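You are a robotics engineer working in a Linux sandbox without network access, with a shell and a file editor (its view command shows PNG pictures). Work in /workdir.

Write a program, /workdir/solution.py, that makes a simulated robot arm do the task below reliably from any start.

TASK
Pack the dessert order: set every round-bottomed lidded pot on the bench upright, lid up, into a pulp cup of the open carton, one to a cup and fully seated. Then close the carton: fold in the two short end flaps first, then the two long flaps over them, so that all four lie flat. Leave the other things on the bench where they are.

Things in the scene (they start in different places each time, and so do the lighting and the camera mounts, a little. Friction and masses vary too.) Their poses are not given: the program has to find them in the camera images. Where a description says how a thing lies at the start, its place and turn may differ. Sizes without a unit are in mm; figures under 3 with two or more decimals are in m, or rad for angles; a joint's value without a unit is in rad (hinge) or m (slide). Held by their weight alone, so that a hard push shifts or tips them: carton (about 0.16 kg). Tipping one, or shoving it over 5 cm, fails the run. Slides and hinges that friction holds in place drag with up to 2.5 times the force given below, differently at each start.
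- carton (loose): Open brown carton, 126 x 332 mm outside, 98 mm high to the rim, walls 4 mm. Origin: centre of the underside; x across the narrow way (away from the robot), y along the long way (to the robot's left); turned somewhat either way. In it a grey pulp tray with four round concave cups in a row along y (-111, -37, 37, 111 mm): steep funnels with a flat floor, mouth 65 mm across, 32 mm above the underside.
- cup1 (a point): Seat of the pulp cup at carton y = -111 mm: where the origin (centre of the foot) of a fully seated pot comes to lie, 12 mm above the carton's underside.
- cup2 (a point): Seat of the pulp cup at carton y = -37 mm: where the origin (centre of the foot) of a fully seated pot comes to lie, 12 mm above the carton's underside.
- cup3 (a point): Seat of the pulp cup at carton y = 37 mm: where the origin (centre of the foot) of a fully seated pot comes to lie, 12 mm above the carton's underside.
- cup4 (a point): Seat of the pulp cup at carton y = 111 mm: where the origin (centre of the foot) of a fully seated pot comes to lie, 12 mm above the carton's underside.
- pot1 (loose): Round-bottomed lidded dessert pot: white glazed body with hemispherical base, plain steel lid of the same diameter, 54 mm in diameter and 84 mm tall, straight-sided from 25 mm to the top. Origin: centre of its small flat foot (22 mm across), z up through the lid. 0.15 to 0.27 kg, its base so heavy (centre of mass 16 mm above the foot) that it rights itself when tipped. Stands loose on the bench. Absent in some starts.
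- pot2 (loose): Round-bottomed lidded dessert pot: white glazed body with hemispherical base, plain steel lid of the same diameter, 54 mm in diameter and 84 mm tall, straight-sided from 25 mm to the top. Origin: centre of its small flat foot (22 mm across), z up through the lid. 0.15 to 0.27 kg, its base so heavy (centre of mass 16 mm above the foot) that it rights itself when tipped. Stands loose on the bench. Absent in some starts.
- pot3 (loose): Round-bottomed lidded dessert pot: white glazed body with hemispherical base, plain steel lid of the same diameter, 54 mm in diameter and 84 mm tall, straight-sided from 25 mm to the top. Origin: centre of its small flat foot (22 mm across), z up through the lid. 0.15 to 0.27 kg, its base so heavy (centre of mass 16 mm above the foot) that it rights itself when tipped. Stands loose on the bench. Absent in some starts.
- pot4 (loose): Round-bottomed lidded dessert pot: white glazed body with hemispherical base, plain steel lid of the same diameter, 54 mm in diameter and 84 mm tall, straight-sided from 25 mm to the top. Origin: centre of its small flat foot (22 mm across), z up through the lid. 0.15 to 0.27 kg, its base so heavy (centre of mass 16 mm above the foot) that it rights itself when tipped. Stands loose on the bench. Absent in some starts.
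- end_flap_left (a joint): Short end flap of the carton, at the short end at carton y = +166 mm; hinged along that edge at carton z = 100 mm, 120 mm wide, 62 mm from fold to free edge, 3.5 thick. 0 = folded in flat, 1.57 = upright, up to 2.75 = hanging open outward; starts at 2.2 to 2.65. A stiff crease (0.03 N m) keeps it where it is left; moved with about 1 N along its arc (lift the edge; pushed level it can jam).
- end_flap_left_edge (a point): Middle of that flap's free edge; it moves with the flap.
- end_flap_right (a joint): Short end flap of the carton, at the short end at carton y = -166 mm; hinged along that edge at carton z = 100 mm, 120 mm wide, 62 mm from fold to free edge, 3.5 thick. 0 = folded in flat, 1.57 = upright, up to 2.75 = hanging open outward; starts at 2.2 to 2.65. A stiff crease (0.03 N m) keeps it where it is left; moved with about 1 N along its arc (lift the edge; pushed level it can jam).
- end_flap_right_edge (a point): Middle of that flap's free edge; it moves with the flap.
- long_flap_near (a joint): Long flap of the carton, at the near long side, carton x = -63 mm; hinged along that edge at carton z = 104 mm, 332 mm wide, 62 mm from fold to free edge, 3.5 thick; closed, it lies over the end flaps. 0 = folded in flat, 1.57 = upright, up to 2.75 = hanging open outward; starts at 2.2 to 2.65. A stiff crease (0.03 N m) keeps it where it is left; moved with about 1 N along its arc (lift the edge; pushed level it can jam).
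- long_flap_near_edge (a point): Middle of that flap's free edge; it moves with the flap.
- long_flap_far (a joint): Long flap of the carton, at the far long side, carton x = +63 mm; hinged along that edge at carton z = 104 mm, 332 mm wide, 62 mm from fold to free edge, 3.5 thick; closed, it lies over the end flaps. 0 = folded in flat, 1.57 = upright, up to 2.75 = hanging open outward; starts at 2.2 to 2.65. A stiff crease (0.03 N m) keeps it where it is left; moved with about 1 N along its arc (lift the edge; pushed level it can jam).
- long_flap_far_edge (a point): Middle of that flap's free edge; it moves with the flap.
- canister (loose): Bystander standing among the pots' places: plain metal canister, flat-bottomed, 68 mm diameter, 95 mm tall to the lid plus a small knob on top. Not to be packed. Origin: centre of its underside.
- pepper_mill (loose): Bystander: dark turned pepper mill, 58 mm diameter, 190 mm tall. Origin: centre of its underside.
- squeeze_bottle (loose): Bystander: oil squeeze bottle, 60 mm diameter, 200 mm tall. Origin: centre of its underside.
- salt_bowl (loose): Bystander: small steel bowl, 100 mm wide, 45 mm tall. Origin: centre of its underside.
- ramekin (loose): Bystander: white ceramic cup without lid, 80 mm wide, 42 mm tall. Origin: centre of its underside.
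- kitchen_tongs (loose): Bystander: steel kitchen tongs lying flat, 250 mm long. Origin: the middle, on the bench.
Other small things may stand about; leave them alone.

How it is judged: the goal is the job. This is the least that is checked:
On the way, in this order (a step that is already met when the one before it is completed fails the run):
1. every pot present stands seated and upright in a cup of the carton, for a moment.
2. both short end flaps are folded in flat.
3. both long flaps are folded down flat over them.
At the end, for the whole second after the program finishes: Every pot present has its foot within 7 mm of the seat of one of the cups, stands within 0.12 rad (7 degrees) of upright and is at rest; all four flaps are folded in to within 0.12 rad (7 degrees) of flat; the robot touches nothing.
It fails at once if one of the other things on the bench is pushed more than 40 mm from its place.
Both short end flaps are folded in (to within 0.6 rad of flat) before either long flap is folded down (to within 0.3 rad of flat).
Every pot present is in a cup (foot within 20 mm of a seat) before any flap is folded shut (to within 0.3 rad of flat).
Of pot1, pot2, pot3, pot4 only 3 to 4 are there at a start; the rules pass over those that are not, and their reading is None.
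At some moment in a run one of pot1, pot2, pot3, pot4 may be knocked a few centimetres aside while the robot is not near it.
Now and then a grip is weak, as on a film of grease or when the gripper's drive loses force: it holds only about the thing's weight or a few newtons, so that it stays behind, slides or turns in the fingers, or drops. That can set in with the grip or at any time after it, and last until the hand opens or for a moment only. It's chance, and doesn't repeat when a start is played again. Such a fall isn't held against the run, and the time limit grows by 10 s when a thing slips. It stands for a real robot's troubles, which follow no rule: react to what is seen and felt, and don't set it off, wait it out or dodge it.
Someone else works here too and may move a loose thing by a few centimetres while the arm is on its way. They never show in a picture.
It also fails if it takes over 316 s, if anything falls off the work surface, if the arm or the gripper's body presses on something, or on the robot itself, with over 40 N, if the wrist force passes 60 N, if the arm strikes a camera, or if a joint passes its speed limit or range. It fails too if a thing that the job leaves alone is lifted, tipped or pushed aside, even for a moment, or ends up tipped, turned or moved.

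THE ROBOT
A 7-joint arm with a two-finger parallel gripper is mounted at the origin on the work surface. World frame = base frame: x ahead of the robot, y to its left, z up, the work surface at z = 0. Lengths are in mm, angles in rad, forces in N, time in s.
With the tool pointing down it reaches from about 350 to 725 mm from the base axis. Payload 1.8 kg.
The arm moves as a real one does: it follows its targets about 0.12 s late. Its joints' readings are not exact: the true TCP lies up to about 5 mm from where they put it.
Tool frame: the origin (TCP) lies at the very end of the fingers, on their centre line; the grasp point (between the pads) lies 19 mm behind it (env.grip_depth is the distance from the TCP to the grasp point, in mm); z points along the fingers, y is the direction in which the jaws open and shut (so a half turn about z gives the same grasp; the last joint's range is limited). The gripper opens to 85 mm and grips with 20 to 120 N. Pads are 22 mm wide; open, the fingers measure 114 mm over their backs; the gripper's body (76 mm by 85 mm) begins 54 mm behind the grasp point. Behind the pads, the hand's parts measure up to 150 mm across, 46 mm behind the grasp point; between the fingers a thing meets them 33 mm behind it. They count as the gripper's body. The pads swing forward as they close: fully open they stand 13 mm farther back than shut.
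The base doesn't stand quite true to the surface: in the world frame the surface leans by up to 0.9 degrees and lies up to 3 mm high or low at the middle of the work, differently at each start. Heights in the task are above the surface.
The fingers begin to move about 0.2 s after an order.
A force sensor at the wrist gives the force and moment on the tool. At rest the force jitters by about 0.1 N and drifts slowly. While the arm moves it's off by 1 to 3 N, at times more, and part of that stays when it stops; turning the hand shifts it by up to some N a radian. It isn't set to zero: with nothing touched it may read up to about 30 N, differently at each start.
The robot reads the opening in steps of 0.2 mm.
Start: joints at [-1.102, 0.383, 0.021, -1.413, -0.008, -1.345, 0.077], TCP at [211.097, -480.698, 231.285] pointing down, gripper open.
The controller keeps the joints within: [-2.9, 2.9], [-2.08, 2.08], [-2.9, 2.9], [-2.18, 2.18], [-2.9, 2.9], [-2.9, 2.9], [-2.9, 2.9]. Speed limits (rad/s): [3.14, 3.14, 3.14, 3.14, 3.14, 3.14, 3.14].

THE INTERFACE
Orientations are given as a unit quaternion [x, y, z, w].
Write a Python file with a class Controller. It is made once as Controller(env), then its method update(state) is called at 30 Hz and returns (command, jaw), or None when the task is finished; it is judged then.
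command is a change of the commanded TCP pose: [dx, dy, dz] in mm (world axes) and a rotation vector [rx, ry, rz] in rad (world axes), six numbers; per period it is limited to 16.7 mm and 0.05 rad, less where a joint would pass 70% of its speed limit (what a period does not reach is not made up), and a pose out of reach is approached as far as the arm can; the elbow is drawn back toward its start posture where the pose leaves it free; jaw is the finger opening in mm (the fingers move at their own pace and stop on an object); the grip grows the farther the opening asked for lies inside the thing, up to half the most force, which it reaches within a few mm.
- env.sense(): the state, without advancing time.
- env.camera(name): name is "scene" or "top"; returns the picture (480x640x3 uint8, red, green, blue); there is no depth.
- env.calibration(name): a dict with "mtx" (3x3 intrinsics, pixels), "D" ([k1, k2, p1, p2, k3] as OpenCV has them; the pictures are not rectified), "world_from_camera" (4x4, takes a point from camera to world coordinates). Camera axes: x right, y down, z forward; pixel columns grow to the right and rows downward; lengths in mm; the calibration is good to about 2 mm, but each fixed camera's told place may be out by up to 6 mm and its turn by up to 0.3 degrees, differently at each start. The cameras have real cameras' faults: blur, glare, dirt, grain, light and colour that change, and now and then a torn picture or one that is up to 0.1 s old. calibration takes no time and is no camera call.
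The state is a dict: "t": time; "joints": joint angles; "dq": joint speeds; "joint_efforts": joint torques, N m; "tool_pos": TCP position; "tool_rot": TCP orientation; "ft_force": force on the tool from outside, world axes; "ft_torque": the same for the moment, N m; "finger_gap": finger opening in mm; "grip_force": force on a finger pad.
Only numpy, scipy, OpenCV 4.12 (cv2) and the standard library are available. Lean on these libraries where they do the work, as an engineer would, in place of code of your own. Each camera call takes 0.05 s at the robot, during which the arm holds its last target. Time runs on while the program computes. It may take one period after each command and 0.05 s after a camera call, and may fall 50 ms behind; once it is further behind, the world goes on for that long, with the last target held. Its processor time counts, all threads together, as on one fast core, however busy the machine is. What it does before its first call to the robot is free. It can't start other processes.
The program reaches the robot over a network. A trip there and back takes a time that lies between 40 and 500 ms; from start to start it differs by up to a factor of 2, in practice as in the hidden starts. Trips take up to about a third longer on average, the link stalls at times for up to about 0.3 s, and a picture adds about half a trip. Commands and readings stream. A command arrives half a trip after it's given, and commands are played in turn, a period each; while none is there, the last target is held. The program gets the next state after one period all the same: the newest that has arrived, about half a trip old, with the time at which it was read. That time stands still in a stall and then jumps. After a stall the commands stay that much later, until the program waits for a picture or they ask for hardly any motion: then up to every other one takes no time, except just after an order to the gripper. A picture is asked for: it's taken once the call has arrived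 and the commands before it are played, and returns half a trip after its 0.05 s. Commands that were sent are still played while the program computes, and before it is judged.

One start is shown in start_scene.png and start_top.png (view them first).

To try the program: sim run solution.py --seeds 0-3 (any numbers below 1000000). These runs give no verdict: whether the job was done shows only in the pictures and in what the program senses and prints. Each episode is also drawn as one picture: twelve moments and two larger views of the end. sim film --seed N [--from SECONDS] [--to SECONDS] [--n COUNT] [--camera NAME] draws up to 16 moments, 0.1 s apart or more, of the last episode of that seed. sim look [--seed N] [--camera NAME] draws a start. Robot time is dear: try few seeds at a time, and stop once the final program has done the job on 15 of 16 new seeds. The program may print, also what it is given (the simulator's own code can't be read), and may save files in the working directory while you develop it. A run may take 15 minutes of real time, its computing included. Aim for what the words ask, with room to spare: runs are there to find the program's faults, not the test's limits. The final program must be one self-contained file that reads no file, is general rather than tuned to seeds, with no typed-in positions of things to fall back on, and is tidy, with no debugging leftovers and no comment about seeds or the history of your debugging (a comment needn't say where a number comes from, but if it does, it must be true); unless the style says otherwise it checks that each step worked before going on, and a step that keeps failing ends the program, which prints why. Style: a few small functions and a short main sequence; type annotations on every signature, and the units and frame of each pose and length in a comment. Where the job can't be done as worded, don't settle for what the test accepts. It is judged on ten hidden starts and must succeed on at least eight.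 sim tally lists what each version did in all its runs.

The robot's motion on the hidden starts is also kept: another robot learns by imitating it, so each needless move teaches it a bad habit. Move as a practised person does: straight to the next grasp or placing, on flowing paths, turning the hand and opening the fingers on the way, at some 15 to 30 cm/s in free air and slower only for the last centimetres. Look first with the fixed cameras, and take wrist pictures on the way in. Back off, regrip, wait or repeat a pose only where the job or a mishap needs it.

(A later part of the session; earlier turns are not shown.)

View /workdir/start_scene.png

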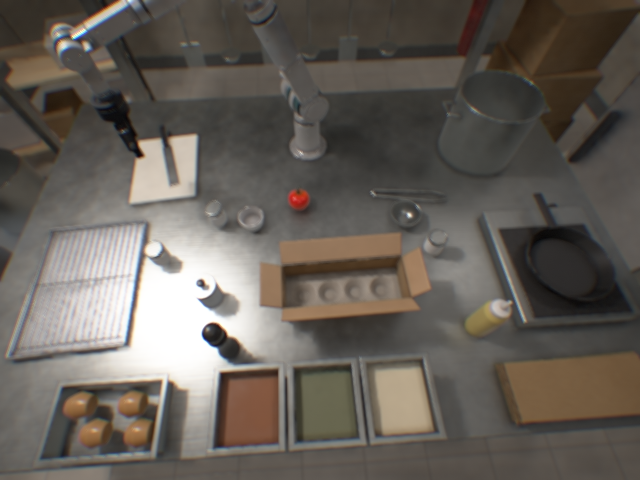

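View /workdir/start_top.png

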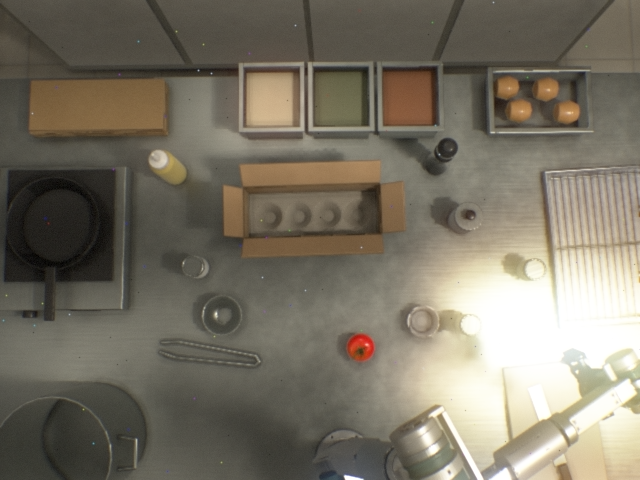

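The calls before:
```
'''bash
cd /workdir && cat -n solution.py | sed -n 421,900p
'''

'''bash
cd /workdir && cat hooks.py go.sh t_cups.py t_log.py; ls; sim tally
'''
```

```text
   421	    model = np.dstack(np.gradient(blur(hand.astype(np.float32), 2))) * (1 - arm[..., None])
   422	    pixels = corner + grid((-reach,) * 2, (2 * half + reach - 1e-6,) * 2, 1 / zoom)[..., 1::-1]
   423	    edges = np.dstack(np.gradient(blur(sample(-view.gray, pixels), 2.5)))
   424	    edges /= np.sqrt(np.linalg.norm(edges, axis=2, keepdims=True) + 0.005)
   425	    match = cv2.matchTemplate(edges, model, cv2.TM_CCORR)
   426	    shift = np.array(cv2.minMaxLoc(match)[3]) / zoom - reach
   427	    slopes = view.camera.project(middle + np.eye(3)[:2]) - view.camera.project(middle)
   428	    return np.r_[np.linalg.solve(slopes.T, shift), 0]
   429	
   430	
   431	def smooth_offset(sightings: Array, place: Array) -> Array:
   432	    """The hand's offset (mm) at a place, from sightings [x, y, offset x, offset y] (mm, base frame).
   433	
   434	    A robust fit of a shift plus a slight turn and stretch, so that one bad sighting does no harm.
   435	    """
   436	    away = sightings[:, :2] - place[:2]
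   437	
   438	    def residuals(x: Array) -> Array:
   439	        miss = (x[:2] + away @ [[x[2], x[3]], [-x[3], x[2]]] - sightings[:, 2:]).ravel() / 1.5
   440	        return np.r_[miss / (1 + miss ** 2) ** 0.3, x / [10, 10, 0.006, 0.006]]
   441	
   442	    return np.r_[optimize.least_squares(residuals, np.zeros(4), x_scale=[1, 1, 1e-3, 1e-3]).x[:2], 0]
   443	
   444	
   445	# ---------------------------------------------------------------- the arm
   446	
   447	class Leg(NamedTuple):
   448	    pose: Array  # where the leg ends
   449	    speed: float  # mm/s
   450	    jaw: float | None = None  # mm, an opening to order as the leg begins
   451	
   452	
   453	class Arm:
   454	    """Streams smooth motions; every motion is a generator of one command per period."""
   455	
   456	    def __init__(self, state: dict[str, Any]) -> None:
   457	        self.state, self.jaw = state, JAW_OPEN
   458	        self.bias = np.zeros(3)  # mm, from the base frame to the bench frame
   459	        self.pose = np.r_[state["tool_pos"], Rotation.from_quat(state["tool_rot"]).as_euler("xyz")[2], 0]
   460	        self.turn = Rotation.from_quat(state["tool_rot"])
   461	
   462	    def position(self) -> Array:
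   463	        """The measured TCP (mm, bench frame)."""
   464	        return self.state["tool_pos"] + self.bias
   465	
   466	    def is_still(self) -> bool:
   467	        return abs(self.state["dq"]).max() < 0.15
   468	
   469	    def is_holding(self) -> bool:
   470	        return self.state["grip_force"] > 0.5 and self.state["finger_gap"] < 2 * POT_RADIUS + 2
   471	
   472	    def resume_from(self, state: dict[str, Any]) -> None:
   473	        """Take a reading at rest as the target, so that motion the controller dropped is made up."""
   474	        self.state, self.turn = state, Rotation.from_quat(state["tool_rot"])
   475	        self.pose = np.r_[self.position(), self.pose[3:]]
   476	
   477	    def step(self, pose: Array) -> Command:
   478	        change = np.r_[(pose - self.pose)[:3], (attitude(pose) * self.turn.inv()).as_rotvec()]
   479	        self.pose, self.turn = pose, attitude(pose)
   480	        return change, self.jaw
   481	
   482	    def wait(self, limit: float, until: Callable[[], bool] = lambda: False) -> Steps:
   483	        """Hold the pose for up to limit seconds; returns whether the condition came true."""
   484	        for _ in range(round(limit / PERIOD)):
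   485	            if until():
   486	                return True
   487	            yield np.zeros(6), self.jaw
   488	        return False
   489	
   490	    def move(self, legs: list[Leg], abort: Callable[[], bool] = lambda: False) -> Steps:
   491	        """Flow through the legs with rounded corners; returns False if aborted."""
   492	        poses = np.array([self.pose] + [leg.pose for leg in legs])
   493	        change = np.diff(poses, axis=0)
   494	        spans = np.maximum(np.linalg.norm(change[:, :3], axis=1) / [leg.speed for leg in legs],
   495	                           np.linalg.norm(change[:, 3:], axis=1) / TURN_RATE)
   496	        times, window = np.r_[0, np.cumsum(spans)], np.hanning(15)[1:-1]
   497	        ticks = np.arange(-4, times[-1] / PERIOD + 6) * PERIOD
   498	        path = np.column_stack([np.interp(ticks, times, axis) for axis in poses.T])
   499	        path = ndimage.convolve1d(path, window / window.sum(), axis=0, mode="nearest")
   500	        for tick, pose in zip(ticks, path):
   501	            if abort():
   502	                return False
   503	            orders = [leg.jaw for leg, start in zip(legs, times) if leg.jaw is not None and tick >= start]
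   504	            self.jaw = orders[-1] if orders else self.jaw
   505	            yield self.step(pose)
   506	        return True
   507	
   508	    def pressed(self, limit: float) -> Callable[[], bool]:
   509	        """A test for the hand being pushed up by limit newtons more than it is now."""
   510	        rest = self.state["ft_force"][2]
   511	        return lambda: self.state["ft_force"][2] - rest > limit
   512	
   513	    def feel_down(self, floor: float, touched: Callable[[], bool]) -> Steps:
   514	        """Creep down to height floor (mm, bench frame); returns whether the hand touched before that.
   515	
   516	        The target never leads the reading by more than 4 mm, which bounds the force whatever the link does.
   517	        """
   518	        for _ in range(round(6 / PERIOD)):
   519	            z = self.position()[2]
   520	            if touched() or z < floor:
   521	                break
   522	            yield self.step(self.pose - RISE * np.clip(self.pose[2] - (z - 4), 0, 0.7))
   523	        return touched()
   524	
   525	    def nearest_yaw(self, pose: Array) -> Array:
   526	        """The same pose, or its twin half a turn away, that is the least turn within the last joint's range."""
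   527	        twins = [np.r_[pose[:3], pose[3] + k * np.pi, pose[4] * (-1) ** k] for k in range(-2, 3)]
   528	        usable = [twin for twin in twins if abs(np.arctan2(pose[1], pose[0]) - twin[3]) < 2.5]
   529	        return min(usable, key=lambda twin: abs(twin[3] - self.pose[3]))
   530	
   531	
   532	# ---------------------------------------------------------------- planning
   533	
   534	def clearance(pose: Array, gap: float, discs: Array) -> float:
   535	    """Least room (mm) between the hand, coming straight down to pose, and discs [x, y, z, radius] (bench frame)."""
   536	    boxes = np.array([[13, gap / 2 + 15, 0], [20, 62 + 0.16 * gap, -42], [38, 43, -73]])  # half x, half y, front z
   537	    points = discs[:, :3] - pose[:3] - np.array([0, 40, 80])[:, None, None] * UP
   538	    local = (points @ attitude(pose).as_matrix())[..., None, :]
   539	    beside = np.linalg.norm(np.maximum(abs(local[..., :2]) - boxes[:, :2], 0), axis=-1) - discs[:, 3:]
   540	    return np.maximum(beside, local[..., 2] - boxes[:, 2]).min(initial=np.inf)
   541	
   542	
   543	def overreach(pose: Array) -> float:
   544	    """How far (mm) the wrist would have to go beyond its comfortable range for this pose."""
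   545	    span = np.linalg.norm(pose[:3] - attitude(pose).apply(WRIST_TO_TCP * UP) - SHOULDER)
   546	    return max(span - 785, 390 - span, 0)
   547	
   548	
   549	def route(start: Array, goal: Array, discs: Array, headroom: float = 28, jaw: float | None = None) -> list[Leg]:
   550	    """The lowest arch from start to goal, or as near above it, that keeps the TCP headroom mm over all discs.
   551	
   552	    The jaw order (mm) is given once the hand has risen clear.
   553	    """
   554	    share = np.linspace(0, 1, 30)
   555	    line = start + np.outer(share, goal - start)
   556	    near = apart(line[:, None], discs) < discs[:, 3] + 65
   557	    line[:, 2] = np.maximum(line[:, 2], np.where(near, discs[:, 2], 50).max(1) + headroom)
   558	    hull = spatial.ConvexHull(np.r_[np.column_stack([share, line[:, 2]]), [[0, 0], [1, 0]]]).vertices
   559	    return [Leg(line[i], FAST, jaw if i else None) for i in sorted(hull) if i < len(line)]
   560	
   561	
   562	# ---------------------------------------------------------------- the job
   563	
   564	class Controller:
   565	    def __init__(self, env: Any) -> None:
   566	        self.env, self.arm = env, Arm(env.sense())
   567	        self.top, self.scene = (Camera(name, env.calibration(name)) for name in ("top", "scene"))
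   568	        self.carton = Carton(np.zeros(3), 0.0, np.zeros(4))
   569	        self.bystanders: list[Thing] = []
   570	        self.loose: list[Thing] = []  # pots still to be packed
   571	        self.filled: set[int] = set()  # cups that hold a seated pot
   572	        self.sightings: list[Array] = []  # mm, base frame: where the hand was, and how far off it was seen
   573	        self.steps = self.main()
   574	
   575	    def update(self, state: dict[str, Any]) -> Command | None:
   576	        self.arm.state = state
   577	        try:
   578	            return next(self.steps, None)
   579	        except Failure as failure:
   580	            print(f"Stopped: {failure}")
   581	            return None
   582	
   583	    def main(self) -> Steps:
   584	        yield from self.first_look()
   585	        yield from self.pack_pots()
   586	        yield from self.fold_pair((LEFT, RIGHT), lambda: self.flap_start(NEAR))
   587	        yield from self.fold_pair((NEAR, FAR), lambda: self.arm.pose + 90 * RISE)
   588	        print(f"Packed {len(self.filled)} pots and closed the carton.")
   589	
   590	    # ---- looking
   591	
   592	    def look(self, *cameras: Camera, frames: int = 1) -> Steps:
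   593	        """Let the arm come to rest and take a view with each camera, the median of some frames."""
   594	        arm = self.arm
   595	        yield from arm.wait(0.6, arm.is_still)
   596	        pictures = [np.median([self.env.camera(c.name) for _ in range(frames)], axis=0) for c in cameras]
   597	        arm.resume_from(self.env.sense())
   598	        solids = arm_solids(arm.pose, arm.state["finger_gap"])
   599	        return [View(camera, rgb, solids) for camera, rgb in zip(cameras, pictures)]
   600	
   601	    def first_look(self) -> Steps:
   602	        """Find everything from the start pose, and line the scene camera up with the top one on the carton."""
   603	        for _ in range(TRIES):
   604	            views = (yield from self.look(self.top, frames=3)) + (yield from self.look(self.scene))
   605	            rough = fit_carton(views[:1], spot_carton(views[0]), (8, 4))[0]
   606	            self.carton, shift, share = fit_carton(views, rough, (8, 4, 2.5), slack=4)
   607	            if share > 0.55:
   608	                self.scene.pos -= shift
   609	                self.track_hand(views[0])
   610	                self.bystanders = find_bystanders(views)
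   611	                return self.sort_pots(views)
   612	        raise Failure("the carton cannot be made out")
   613	
   614	    def track_hand(self, view: View) -> None:
   615	        """Correct the shift between the robot's readings and the cameras by where the hand is seen."""
   616	        arm = self.arm
   617	        seen = arm.bias + hand_offset(view, arm.pose, arm.state["finger_gap"])
   618	        self.sightings.append(np.r_[arm.state["tool_pos"][:2], seen[:2]])
   619	        arm.bias = smooth_offset(np.array(self.sightings), arm.state["tool_pos"])
   620	        arm.resume_from(arm.state)
   621	
   622	    def track_carton(self, views: list[View]) -> bool:
   623	        """Update the carton's pose and flap angles; returns whether it was recognised."""
   624	        for reaches in ((4, 2.5), (20, 12, 6, 2.5)):
   625	            carton, _, share = fit_carton(views, self.carton, reaches)
   626	            if share > 0.55:
   627	                self.carton = carton
   628	                return True
   629	        return False
   630	
   631	    def sort_pots(self, views: list[View]) -> None:
   632	        """Find the pots, and tell those seated in a cup from those still to be packed."""
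   633	        seats, known = self.carton.to_bench(SEATS), self.loose
   634	        clear = views[0].clear * self.top.clear_of(self.carton.faces()[:4])
   635	        pots = find_pots(views, self.carton, self.bystanders)
   636	        self.loose = [pot for pot in pots if apart(pot.foot, seats).min() > 6.5]
   637	        seated = {cup for cup, seat in enumerate(seats) if any(apart(pot.foot, seat) <= 6.5 for pot in pots)}
   638	
   639	        def hidden(foot: Array) -> bool:
   640	            return self.in_sight(self.top, foot, clear) < 0.8 and all(apart(foot, pot.foot) > 45 for pot in pots)
   641	
   642	        self.filled = seated | {cup for cup in self.filled if hidden(seats[cup])}
   643	        self.loose += [pot for pot in known if hidden(pot.foot)][:len(SEATS) - len(self.loose) - len(self.filled)]
   644	
   645	    @staticmethod
   646	    def in_sight(camera: Camera, foot: Array, clear: Array, radius: float = POT_RADIUS) -> float:
   647	        """The share in sight of a disc (radius in mm) at lid height over foot (mm, bench frame)."""
   648	        disc = foot + POT_HEIGHT * UP + radius * np.array([0.4, 1])[:, None, None] * CIRCLE
   649	        return sample(clear, camera.project(disc)).mean()
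   650	
   651	    def viewpoint(self, near: Array, camera: Camera, foot: Array, radius: float) -> Array:
   652	        """The pose closest to near from which the arm does not hide the surroundings of foot from the camera."""
   653	        for distance in (0, 40, 80, 120, 170, 230):
   654	            poses = [near + np.r_[distance * way, 0, 0] for way in CIRCLE[::6 if distance else 48]]
   655	            for pose in sorted(poses, key=lambda p: apart(p, self.arm.pose)):
   656	                clear = camera.clear_of(arm_solids(pose, self.arm.jaw))
   657	                if overreach(pose) == 0 and self.in_sight(camera, foot, clear, radius) > 0.92:
   658	                    return pose
   659	        return near
   660	
   661	    def survey(self, foot: Array, radius: float) -> Steps:
   662	        """Clear the top camera's view of radius mm around foot (bench frame) and find the pots anew, at rest."""
   663	        near = np.r_[self.arm.pose[:2], max(self.arm.pose[2], 200), self.arm.pose[3], 0]
   664	        yield from self.travel(self.viewpoint(near, self.top, foot, radius))
   665	        before = None
   666	        for _ in range(3 * TRIES):
   667	            views = yield from self.look(self.top, self.scene)
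   668	            self.track_carton(views)
   669	            self.sort_pots(views)
   670	            now = np.array([pot.foot for pot in self.loose]).reshape(-1, 3)
   671	            if before is not None and all(apart(foot, before).min(initial=np.inf) < 2.5 for foot in now):
   672	                return
   673	            before = now
   674	
   675	    # ---- moving about
   676	
   677	    def obstacles(self, without: Thing | None = None) -> Array:
   678	        """Top discs [x, y, z, radius] (mm, bench frame) of all that the hand must keep clear of."""
   679	        packed = [Thing(self.carton.to_bench(SEATS[cup])) for cup in self.filled]
   680	        things = [thing for thing in self.bystanders + self.loose + packed if thing is not without]
   681	        flaps = self.carton.edges(14)[:4].reshape(-1, 3)
   682	        return np.r_[[[*(t.foot + t.height * UP), t.radius] for t in things], np.c_[flaps, np.full(len(flaps), 2)]]
   683	
   684	    def travel(self, goal: Array, jaw: float | None = None) -> Steps:
   685	        """Arch over everything to the pose goal with an empty hand, setting the jaws (mm) on the way."""
   686	        yield from self.arm.move(route(self.arm.pose, goal, self.obstacles(), jaw=jaw))
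   687	
   688	    # ---- packing
   689	
   690	    def pack_pots(self) -> Steps:
   691	        """Pack pots until a look from beside the first flap shows them all seated."""
   692	        count = max(3, len(self.loose))
   693	        for _ in range(len(SEATS) + 2 * TRIES):
   694	            if self.loose:
   695	                yield from self.pack_next()
   696	            if not self.loose:
   697	                yield from self.travel(self.flap_start(LEFT), jaw=0)
   698	                views = yield from self.look(self.top, self.scene)
   699	                self.track_carton(views)
   700	                self.sort_pots(views)
   701	            count = max(count, len(self.loose) + len(self.filled))
   702	            if len(self.filled) == count:
   703	                return
   704	            if not self.loose:
   705	                yield from self.search(count)
   706	        raise Failure(f"only {len(self.filled)} of {count} pots could be seated")
   707	
   708	    def search(self, count: int) -> Steps:
   709	        """Look for a missing pot: first from aside, then under one flap after the other."""
   710	        yield from self.survey(self.carton.pos, 260)
   711	        for flap in range(4):
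   712	            if len(self.loose) + len(self.filled) < count and self.carton.angles[flap] > 2:
   713	                yield from self.raise_flap(flap, self.carton.to_bench(FLAP_HINGE[flap] * [1.3, 1.3, 0]))
   714	        if len(self.loose) + len(self.filled) < count:
   715	            raise Failure("a pot cannot be found")
   716	
   717	    def best_grasp(self, pot: Thing) -> tuple[float, Array]:
   718	        """The cost and pose of the best grasp: room around the hand first, then an upright hand and little turning."""
   719	        discs = self.obstacles(without=pot)
   720	        discs = discs[apart(discs, pot.foot) < 170]
   721	        options = []
   722	        for tilt in (0, -0.3, 0.3):
   723	            for turn in np.linspace(0, np.pi, 18, endpoint=False):
   724	                pose = np.r_[pot.foot + GRIP_HEIGHT * UP, self.carton.yaw + np.pi / 2 + turn, tilt]
   725	                room = clearance(pose, pot.opening(), discs) - overreach(pose)
   726	                options.append((max(18 - room, 0) + 25 * abs(tilt) + 2 * min(turn, np.pi - turn), pose))
   727	            if min(cost for cost, _ in options) < 7:
   728	                break
   729	        return min(options, key=lambda option: option[0])
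   730	
   731	    def covering_flap(self, pot: Thing) -> int | None:
   732	        """The flap that overhangs a pot on the bench, if any."""
   733	        room = apart(self.carton.edges(30)[:4, 1:], pot.foot).min((1, 2))
   734	        room[self.carton.angles < 2] = np.inf
   735	        return int(room.argmin()) if pot.foot[2] == 0 and room.min() < POT_RADIUS + 4 else None
   736	
   737	    def pack_next(self) -> Steps:
   738	        """Pack the handiest pot. After any mishap the pots are surveyed, ready for another try."""
   739	        def effort(pot: Thing) -> float:
   740	            return 10 * self.best_grasp(pot)[0] + 0.4 * apart(pot.foot, self.arm.pose) + 0.5 * pot.foot[1] - 99 * pot.foot[2]
   741	
   742	        pot = min(self.loose, key=effort)
   743	        flap = self.covering_flap(pot)
   744	        if flap is not None:
   745	            return (yield from self.raise_flap(flap, pot.foot))
   746	        if not (yield from self.pick(pot)):
   747	            return (yield from self.survey(pot.foot, 70))
   748	        if not (yield from self.place()):
   749	            self.arm.jaw = JAW_RELEASE
   750	            print("Lost the pot; looking for it.")
   751	            return (yield from self.survey(self.arm.position() * [1, 1, 0], 130))
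   752	
   753	    def pick(self, pot: Thing) -> Steps:
   754	        """Go to a pot, check that it and its neighbours have not moved, and grip it; returns success."""
   755	        arm = self.arm
   756	        cost, grasp = self.best_grasp(pot)
   757	        grasp = arm.nearest_yaw(grasp)
   758	        if cost > 30:
   759	            raise Failure("there is no room to grasp a pot")
   760	        hover = grasp + 125 * RISE
   761	        if self.in_sight(self.scene, pot.foot, self.scene.clear_of(self.carton.faces())) < 0.6 and pot.foot[2] == 0:
   762	            hover = self.viewpoint(hover, self.top, pot.foot, 12)
   763	        yield from self.travel(hover, jaw=pot.opening())
   764	        scene, top = yield from self.look(self.scene, self.top)
   765	        self.track_hand(top)
   766	        if any(has_moved(p, [top, scene], self.carton) for p in self.loose if apart(p.foot, pot.foot) < 130):
   767	            print("A pot has moved; looking again.")
   768	            return False
   769	        legs = [Leg(grasp + 85 * RISE, MEDIUM), Leg(grasp + 40 * RISE, MEDIUM), Leg(grasp + 4 * RISE, SLOW),
   770	                Leg(grasp, SLOW, JAW_GRIP)]
   771	        if (yield from arm.move(legs, arm.pressed(9))) and (yield from arm.wait(1.5, arm.is_holding)):
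   772	            self.loose = [other for other in self.loose if other is not pot]
   773	            return True
   774	        print("The grasp failed; looking again.")
   775	        arm.jaw = pot.opening()
   776	        return False
   777	
   778	    def seat_pose(self, cup: int) -> Array:
   779	        """The pose at which the held pot is seated in a cup, with the jaws across the carton."""
   780	        foot = self.carton.to_bench(SEATS[cup])
   781	        poses = [np.r_[foot + GRIP_HEIGHT * UP, self.carton.yaw + k * np.pi / 2, self.arm.pose[4]] for k in (-3, -1, 1, 3)]
   782	        usable = [pose for pose in poses if abs(np.arctan2(foot[1], foot[0]) - pose[3]) < 2.6]
   783	        return min(usable, key=lambda pose: abs(pose[3] - self.arm.pose[3]) + overreach(pose))
   784	
   785	    def place(self) -> Steps:
   786	        """Carry the held pot to the nearest free cup and seat it; returns False if it was lost."""
   787	        arm = self.arm
   788	        cup = min(set(range(len(SEATS))) - self.filled, key=lambda c: apart(self.seat_pose(c), arm.pose))
   789	
   790	        def lost() -> bool:
   791	            return not arm.is_holding()
   792	
   793	        for _ in range(TRIES):
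   794	            legs = route(arm.pose, self.seat_pose(cup) + 150 * RISE, self.obstacles(), GRIP_HEIGHT + 35)
   795	            if not (yield from arm.move(legs, lost)):
   796	                return False
   797	            views = yield from self.look(self.top)
   798	            self.track_hand(views[0])
   799	            if not self.track_carton(views):
   800	                self.track_carton((yield from self.look(self.top, self.scene)))
   801	            seat, touched = self.seat_pose(cup), arm.pressed(5)
   802	            legs = [Leg(seat + 115 * RISE, MEDIUM), Leg(seat + 40 * RISE, MEDIUM), Leg(seat + 7 * RISE, SLOW)]
   803	            if (yield from arm.move(legs, lambda: touched() or lost())):
   804	                yield from arm.feel_down(seat[2] - 14, lambda: touched() or lost())
   805	            if lost():
   806	                return False
   807	            if arm.position()[2] < seat[2] + 35:
   808	                break
   809	        else:
   810	            raise Failure("something is in the way of the cup")
   811	        arm.jaw = JAW_RELEASE
   812	        yield arm.step(np.r_[arm.pose[:2], arm.position()[2] + 0.5, arm.pose[3:]])
   813	        yield from arm.wait(1.0, lambda: arm.state["finger_gap"] > JAW_RELEASE - 6)
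   814	        self.filled.add(cup)
   815	        moved = [pot for pot in self.loose if has_moved(pot, views, self.carton)]
   816	        if moved:
   817	            print("A pot has moved; looking again.")
   818	            yield from self.survey(moved[0].foot, 70)
   819	        return True
   820	
   821	    # ---- folding
   822	
   823	    def flap_pose(self, flap: int, along: float, out: float, up: float) -> Array:
   824	        """The pose with the shut fingers' inner lower edge at along, out and up (mm) from the hinge's middle."""
   825	        point = FLAP_HINGE[flap] + along * FLAP_ALONG[flap] + (out + 11) * FLAP_OUT[flap] + up * UP
   826	        yaw = self.carton.yaw + np.arctan2(FLAP_OUT[flap, 1], FLAP_OUT[flap, 0])
   827	        return np.r_[self.carton.to_bench(point), yaw, 0]
   828	
   829	    def flap_sweep(self, flap: int) -> list[Array]:
   830	        """Poses that scoop a flap up by its edge and roll it over, at the best place along it.
   831	
   832	        The first is outside and below the edge, the sixth holds the flap upright, the last is just above flat.
   833	        The fingers rise faster than the edge, so that they lift it rather than jam against it.
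   834	        """
   835	        angle = self.carton.angles[flap]
   836	        arc = [(9 - FLAP_LENGTH * np.cos(angle), FLAP_LENGTH * np.sin(angle) - (31 if angle > 2 else 20))]
   837	        for a, depth in zip(np.linspace(max(angle - 0.25, np.pi / 2), np.pi / 2, 5), np.linspace(22, 14, 5)):
   838	            arc.append((2 - FLAP_LENGTH * np.cos(a), FLAP_LENGTH * np.sin(a) - depth))
   839	        arc += [(2 * np.sin(a) - 48 * np.cos(a), 2 * np.cos(a) + 48 * np.sin(a)) for a in np.linspace(1.35, 0.14, 6)]
   840	        discs = np.array([[*(t.foot + t.height * UP), t.radius] for t in self.bystanders + self.loose])
   841	
   842	        def cost(along: float) -> float:
   843	            pose = self.flap_pose(flap, along, *arc[0])
   844	            return max(20 - clearance(pose, 0, discs), 0) + overreach(pose + 55 * RISE) + 0.03 * abs(along)
   845	
   846	        along = min(np.linspace(-0.7, 0.7, 15) * FLAP_HALF_WIDTH[flap], key=cost)
   847	        poses = [self.flap_pose(flap, along, out, up) for out, up in arc]
   848	        yaw = self.arm.nearest_yaw(poses[0])[3]
   849	        return [np.r_[pose[:3], yaw, 0] for pose in poses]
   850	
   851	    def flap_start(self, flap: int) -> Array:
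   852	        return self.flap_sweep(flap)[0] + 55 * RISE
   853	
   854	    def reach_under(self, flap: int) -> Steps:
   855	        """Bring the shut fingers down outside a flap's edge; returns the rest of the sweep."""
   856	        arm, sweep = self.arm, self.flap_sweep(flap)
   857	        legs = route(arm.pose, sweep[0] + 55 * RISE, self.obstacles()) if apart(arm.pose, sweep[0]) > 30 else []
   858	        if (yield from arm.move(legs + [Leg(sweep[0] + 45 * RISE, MEDIUM), Leg(sweep[0], MEDIUM)], arm.pressed(20))):
   859	            return sweep[1:]
   860	        yield from arm.move([Leg(arm.pose + 60 * RISE, MEDIUM)])
   861	        return []
   862	
   863	    def raise_flap(self, flap: int, foot: Array) -> Steps:
   864	        """Stand a flap upright and survey the place beneath it, around foot (mm, bench frame)."""
   865	        print(f"Raising the {FLAP_NAMES[flap]} flap to get at a pot.")
   866	        yield from self.travel(self.flap_start(flap), jaw=0)
   867	        sweep = yield from self.reach_under(flap)
   868	        if sweep:
   869	            away = sweep[4] + np.r_[15 * FLAP_OUT[flap] @ self.carton.axes() + 35 * UP, 0, 0]
   870	            yield from self.arm.move([Leg(pose, SLOW) for pose in sweep[:5]])
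   871	            yield from self.arm.move([Leg(away, MEDIUM)])
   872	            self.carton = self.carton.with_angle(flap, np.pi / 2)
   873	        yield from self.survey(foot, 45)
   874	
   875	    def fold(self, flap: int) -> Steps:
   876	        """Fold a flap in and press it until it lies firm; returns whether that happened at the height of flat."""
   877	        sweep = yield from self.reach_under(flap)
   878	        if not sweep:
   879	            return False
   880	        arm, flat = self.arm, FLAP_HINGE[flap, 2] + 2
   881	        touched = arm.pressed(6)
   882	        if (yield from arm.move([Leg(pose, SLOW) for pose in sweep], arm.pressed(10))):
   883	            yield from arm.feel_down(flat - 10, touched)
   884	        firm = touched() and abs(arm.position()[2] - flat) < 9
   885	        yield arm.step(arm.pose + 4 * RISE)
   886	        self.carton = self.carton.with_angle(flap, 0)
   887	        return firm
   888	
   889	    def fold_pair(self, flaps: Sequence[int], afterwards: Callable[[], Array]) -> Steps:
   890	        """Fold two flaps, check them from the pose the hand goes to afterwards, and redo what failed."""
   891	        for _ in range(TRIES):
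   892	            before, firm = self.carton, {}
   893	            for flap in flaps:
   894	                firm[flap] = yield from self.fold(flap)
   895	            yield from self.travel(afterwards())
   896	            views = yield from self.look(self.top, self.scene)
   897	            still_out = [flap for flap in flaps if flap_is_out(views, before, flap)]
   898	            for flap in flaps:
   899	                if flap in still_out or not firm[flap]:
   900	                    self.carton = self.carton.with_angle(flap, before.angles[flap])
```

```text

# ---- development hooks
import pickle, os, builtins, traceback
np.set_printoptions(precision=1, suppress=True, linewidth=200)
REC = dict(log=[], looks=[]); NOW = [0.0]
def print(*a): builtins.print('%.1f' % NOW[0], *a)
_ho = hand_offset
def hand_offset(view, pose, gap):
    r = _ho(view, pose, gap); REC.setdefault('hand', []).append((len(REC['looks']) - 1, view.camera.pos.copy(), pose.copy(), gap, r)); return r
_Base = Controller
class Controller(_Base):
    def look(self, *cams, frames=1):
        v = yield from super().look(*cams, frames=frames)
        REC['looks'].append(dict(t=self.arm.state['t'], pose=self.arm.pose.copy(), st=self.arm.state, carton=(self.carton.pos, self.carton.yaw, self.carton.angles), loose=[p.foot for p in self.loose], filled=set(self.filled), by=[(b.foot,b.radius,b.height) for b in self.bystanders], scene_pos=self.scene.pos.copy(), **{x.camera.name: x.rgb.astype(np.uint8) for x in v}))
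        return v
    def track_hand(self, view):
        super().track_hand(view); print('hand', self.sightings[-1], 'bias', self.arm.bias[:2])
    def track_carton(self, views):
        b = self.carton; ok = super().track_carton(views); c = self.carton
        print('carton', ok, (c.pos - b.pos)[:2], 'dyaw %.3f' % (c.yaw - b.yaw), c.angles.round(2).tolist()); return ok
    def sort_pots(self, views):
        super().sort_pots(views); print('pots', [p.foot.round().tolist() for p in self.loose], self.filled, 'off', [round(float(apart(p.foot,self.carton.to_bench(SEATS)).min()),1) for p in FOUND[0] if p.foot[2]>0])
    def place(self):
        r = yield from super().place(); print('placed', r, 'z %.1f' % self.arm.position()[2], 'tilt %.1f' % self.arm.pose[4]); return r
    def fold(self, flap):
        r = yield from super().fold(flap); print('fold', flap, r, 'z %.1f' % self.arm.position()[2]); return r
    def update(self, state):
        NOW[0] = state['t']
        try: r = super().update(state)
        except Exception: print(traceback.format_exc()); r = None
        REC['log'].append(dict(state, pose=self.arm.pose.copy(), bias=self.arm.bias.copy(), jaw=self.arm.jaw))
        if r is None:
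            for c in ('top', 'scene'): REC['cal_' + c] = self.env.calibration(c); REC['end_' + c] = self.env.camera(c)
            name = 'x%d' % int(abs(REC['cal_top']['world_from_camera'][0, 3]) * 1000)
            pickle.dump(REC, open('runs/%s.pkl' % name, 'wb')); builtins.print(name)
        return r
FOUND=[[]]
_fp = find_pots
def find_pots(*a):
    FOUND[0] = _fp(*a); return FOUND[0]

_mt = cv2.matchTemplate
_hm = has_moved
def has_moved(pot, views, carton):
    got = []
    def spy(*a, **k): got.append(_mt(*a, **k)); return got[-1]
    cv2.matchTemplate = spy
    r = _hm(pot, views, carton); cv2.matchTemplate = _mt
    if got:
        m = got[0].copy(); a = m[19:22, 19:22].max(); m[17:24, 17:24] = 0
        REC.setdefault('ncc', []).append((NOW[0], len(views), a, np.nanmax(m), r))
        if r or a < .7: print('  moved?', pot.foot, r, '%.2f %.2f' % (a, np.nanmax(m)))
    elif len(views) > 1: print('  unseen', pot.foot)
    return r
cat solution.py hooks.py > dev.py; sim run dev.py --seeds $1 > last.log; cat last.log >> all.log
python3 - <<'F'
import re,os
for blk in re.split(r'(?m)^(?=seed \d+: )',open('last.log').read()):
    s=re.match(r'seed (\d+)',blk); x=re.search(r'(?m)^\s+(x\d+)$',blk)
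    if s and x: os.rename(f'runs/{x[1]}.pkl',f'runs/r{s[1]}.pkl')
F
import pickle,sys
from solution import *
def get(s,t):
    R=pickle.load(open(f'runs/r{s}.pkl','rb')); i=min(range(len(R['looks'])),key=lambda i:abs(R['looks'][i]['t']-t)+99*('top' not in R['looks'][i])); L=R['looks'][i]
    cams=[Camera(c,R['cal_'+c]) for c in('top','scene')]; cams[1].pos=L['scene_pos']
    arm=arm_solids(L['pose'],L['st']['finger_gap'])
    views=[View(c,L[c.name],arm) for c in cams if c.name in L]
    return views,fit_carton(views,Carton(*L['carton']),(8,4,2.5))[0],[Thing(*b) for b in L['by']],L
if __name__=='__main__':
  T=[]
  for a in sys.argv[1:]:
    s,t=a.split(':'); views,c,by,L=get(s,float(t)); r=[]
    for v in (views+views)[:2]:
        g=grid((-80,-185),(80,185),.42,96); im=sample(v.rgb,v.camera.project(c.to_bench(g)),cv2.INTER_CUBIC)
        im=np.clip((im-im.mean())/im.std()*50+128,0,255).astype(np.uint8)
        for y in SEATS[:,1]:
            for u in CIRCLE[::2]: cv2.circle(im,(int((y+u[1]*28+185)/.42),int((u[0]*28+80)/.42)),1,(255,0,0),-1)
        r.append(im[::-1,::-1])
    r=np.hstack(r); cv2.putText(r,a,(5,25),0,1,(0,255,0),2); T.append(r)
  cv2.imwrite('pics/t.png',np.vstack(T)[...,::-1])
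import pickle,sys,numpy as np
np.set_printoptions(precision=1,suppress=True,linewidth=200)
R=pickle.load(open(f'runs/r{sys.argv[1]}.pkl','rb')); a,b=map(float,sys.argv[2:4]); k=int(sys.argv[4]) if len(sys.argv)>4 else 2
for l in [l for l in R['log'] if a<=l['t']<=b][::k]: print('%.2f'%l['t'],l['pose'],l['tool_pos']+l['bias']-l['pose'][:3],l['ft_force'],'gap %.1f jaw %.0f grip %.1f dq %.3f'%(l['finger_gap'],l['jaw'],l['grip_force'],abs(l['dq']).max()))
all.log
data
det.py
dev.py
go.sh
grip.py
hooks.py
last.log
mont.py
pics
probe.log
probe.py
probe2.py
ren.py
runs
solution.py
start_scene.png
start_top.png
t2.py
t3.py
t_all.py
t_brown.py
t_by.py
t_cand.py
t_cand2.py
t_cand3.py
t_cand4.py
t_carton.py
t_cups.py
t_feat.py
t_hand.py
t_hand2.py
t_hp.py
t_loc.py
t_loc2.py
t_loc3.py
t_log.py
t_pot.py
t_ring.py
t_scale.py
t_show.py
t_show2.py
t_sol.py
t_zoom.py
vis.py
version 1, probe.py: 1 runs, on seeds 0; peak wrist force 0 N, highest fall 0 mm, largest shift of a thing to be left alone 0 mm
version 2, probe.py: 60 runs, on seeds 0-59; peak wrist force 1 N, highest fall 0 mm, largest shift of a thing to be left alone 0 mm
version 3, probe2.py: 1 runs, on seeds 6; peak wrist force 35 N, highest fall 0 mm, largest shift of a thing to be left alone 0 mm
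version 4, dev.py: 1 runs, on seeds 0; peak wrist force 12 N, highest fall 26 mm, largest shift of a thing to be left alone 0 mm
version 5, dev.py: 4 runs, on seeds 1-4; peak wrist force 27 N, highest fall 2 mm, largest shift of a thing to be left alone 0 mm
The program as it stands hasn't run.
```

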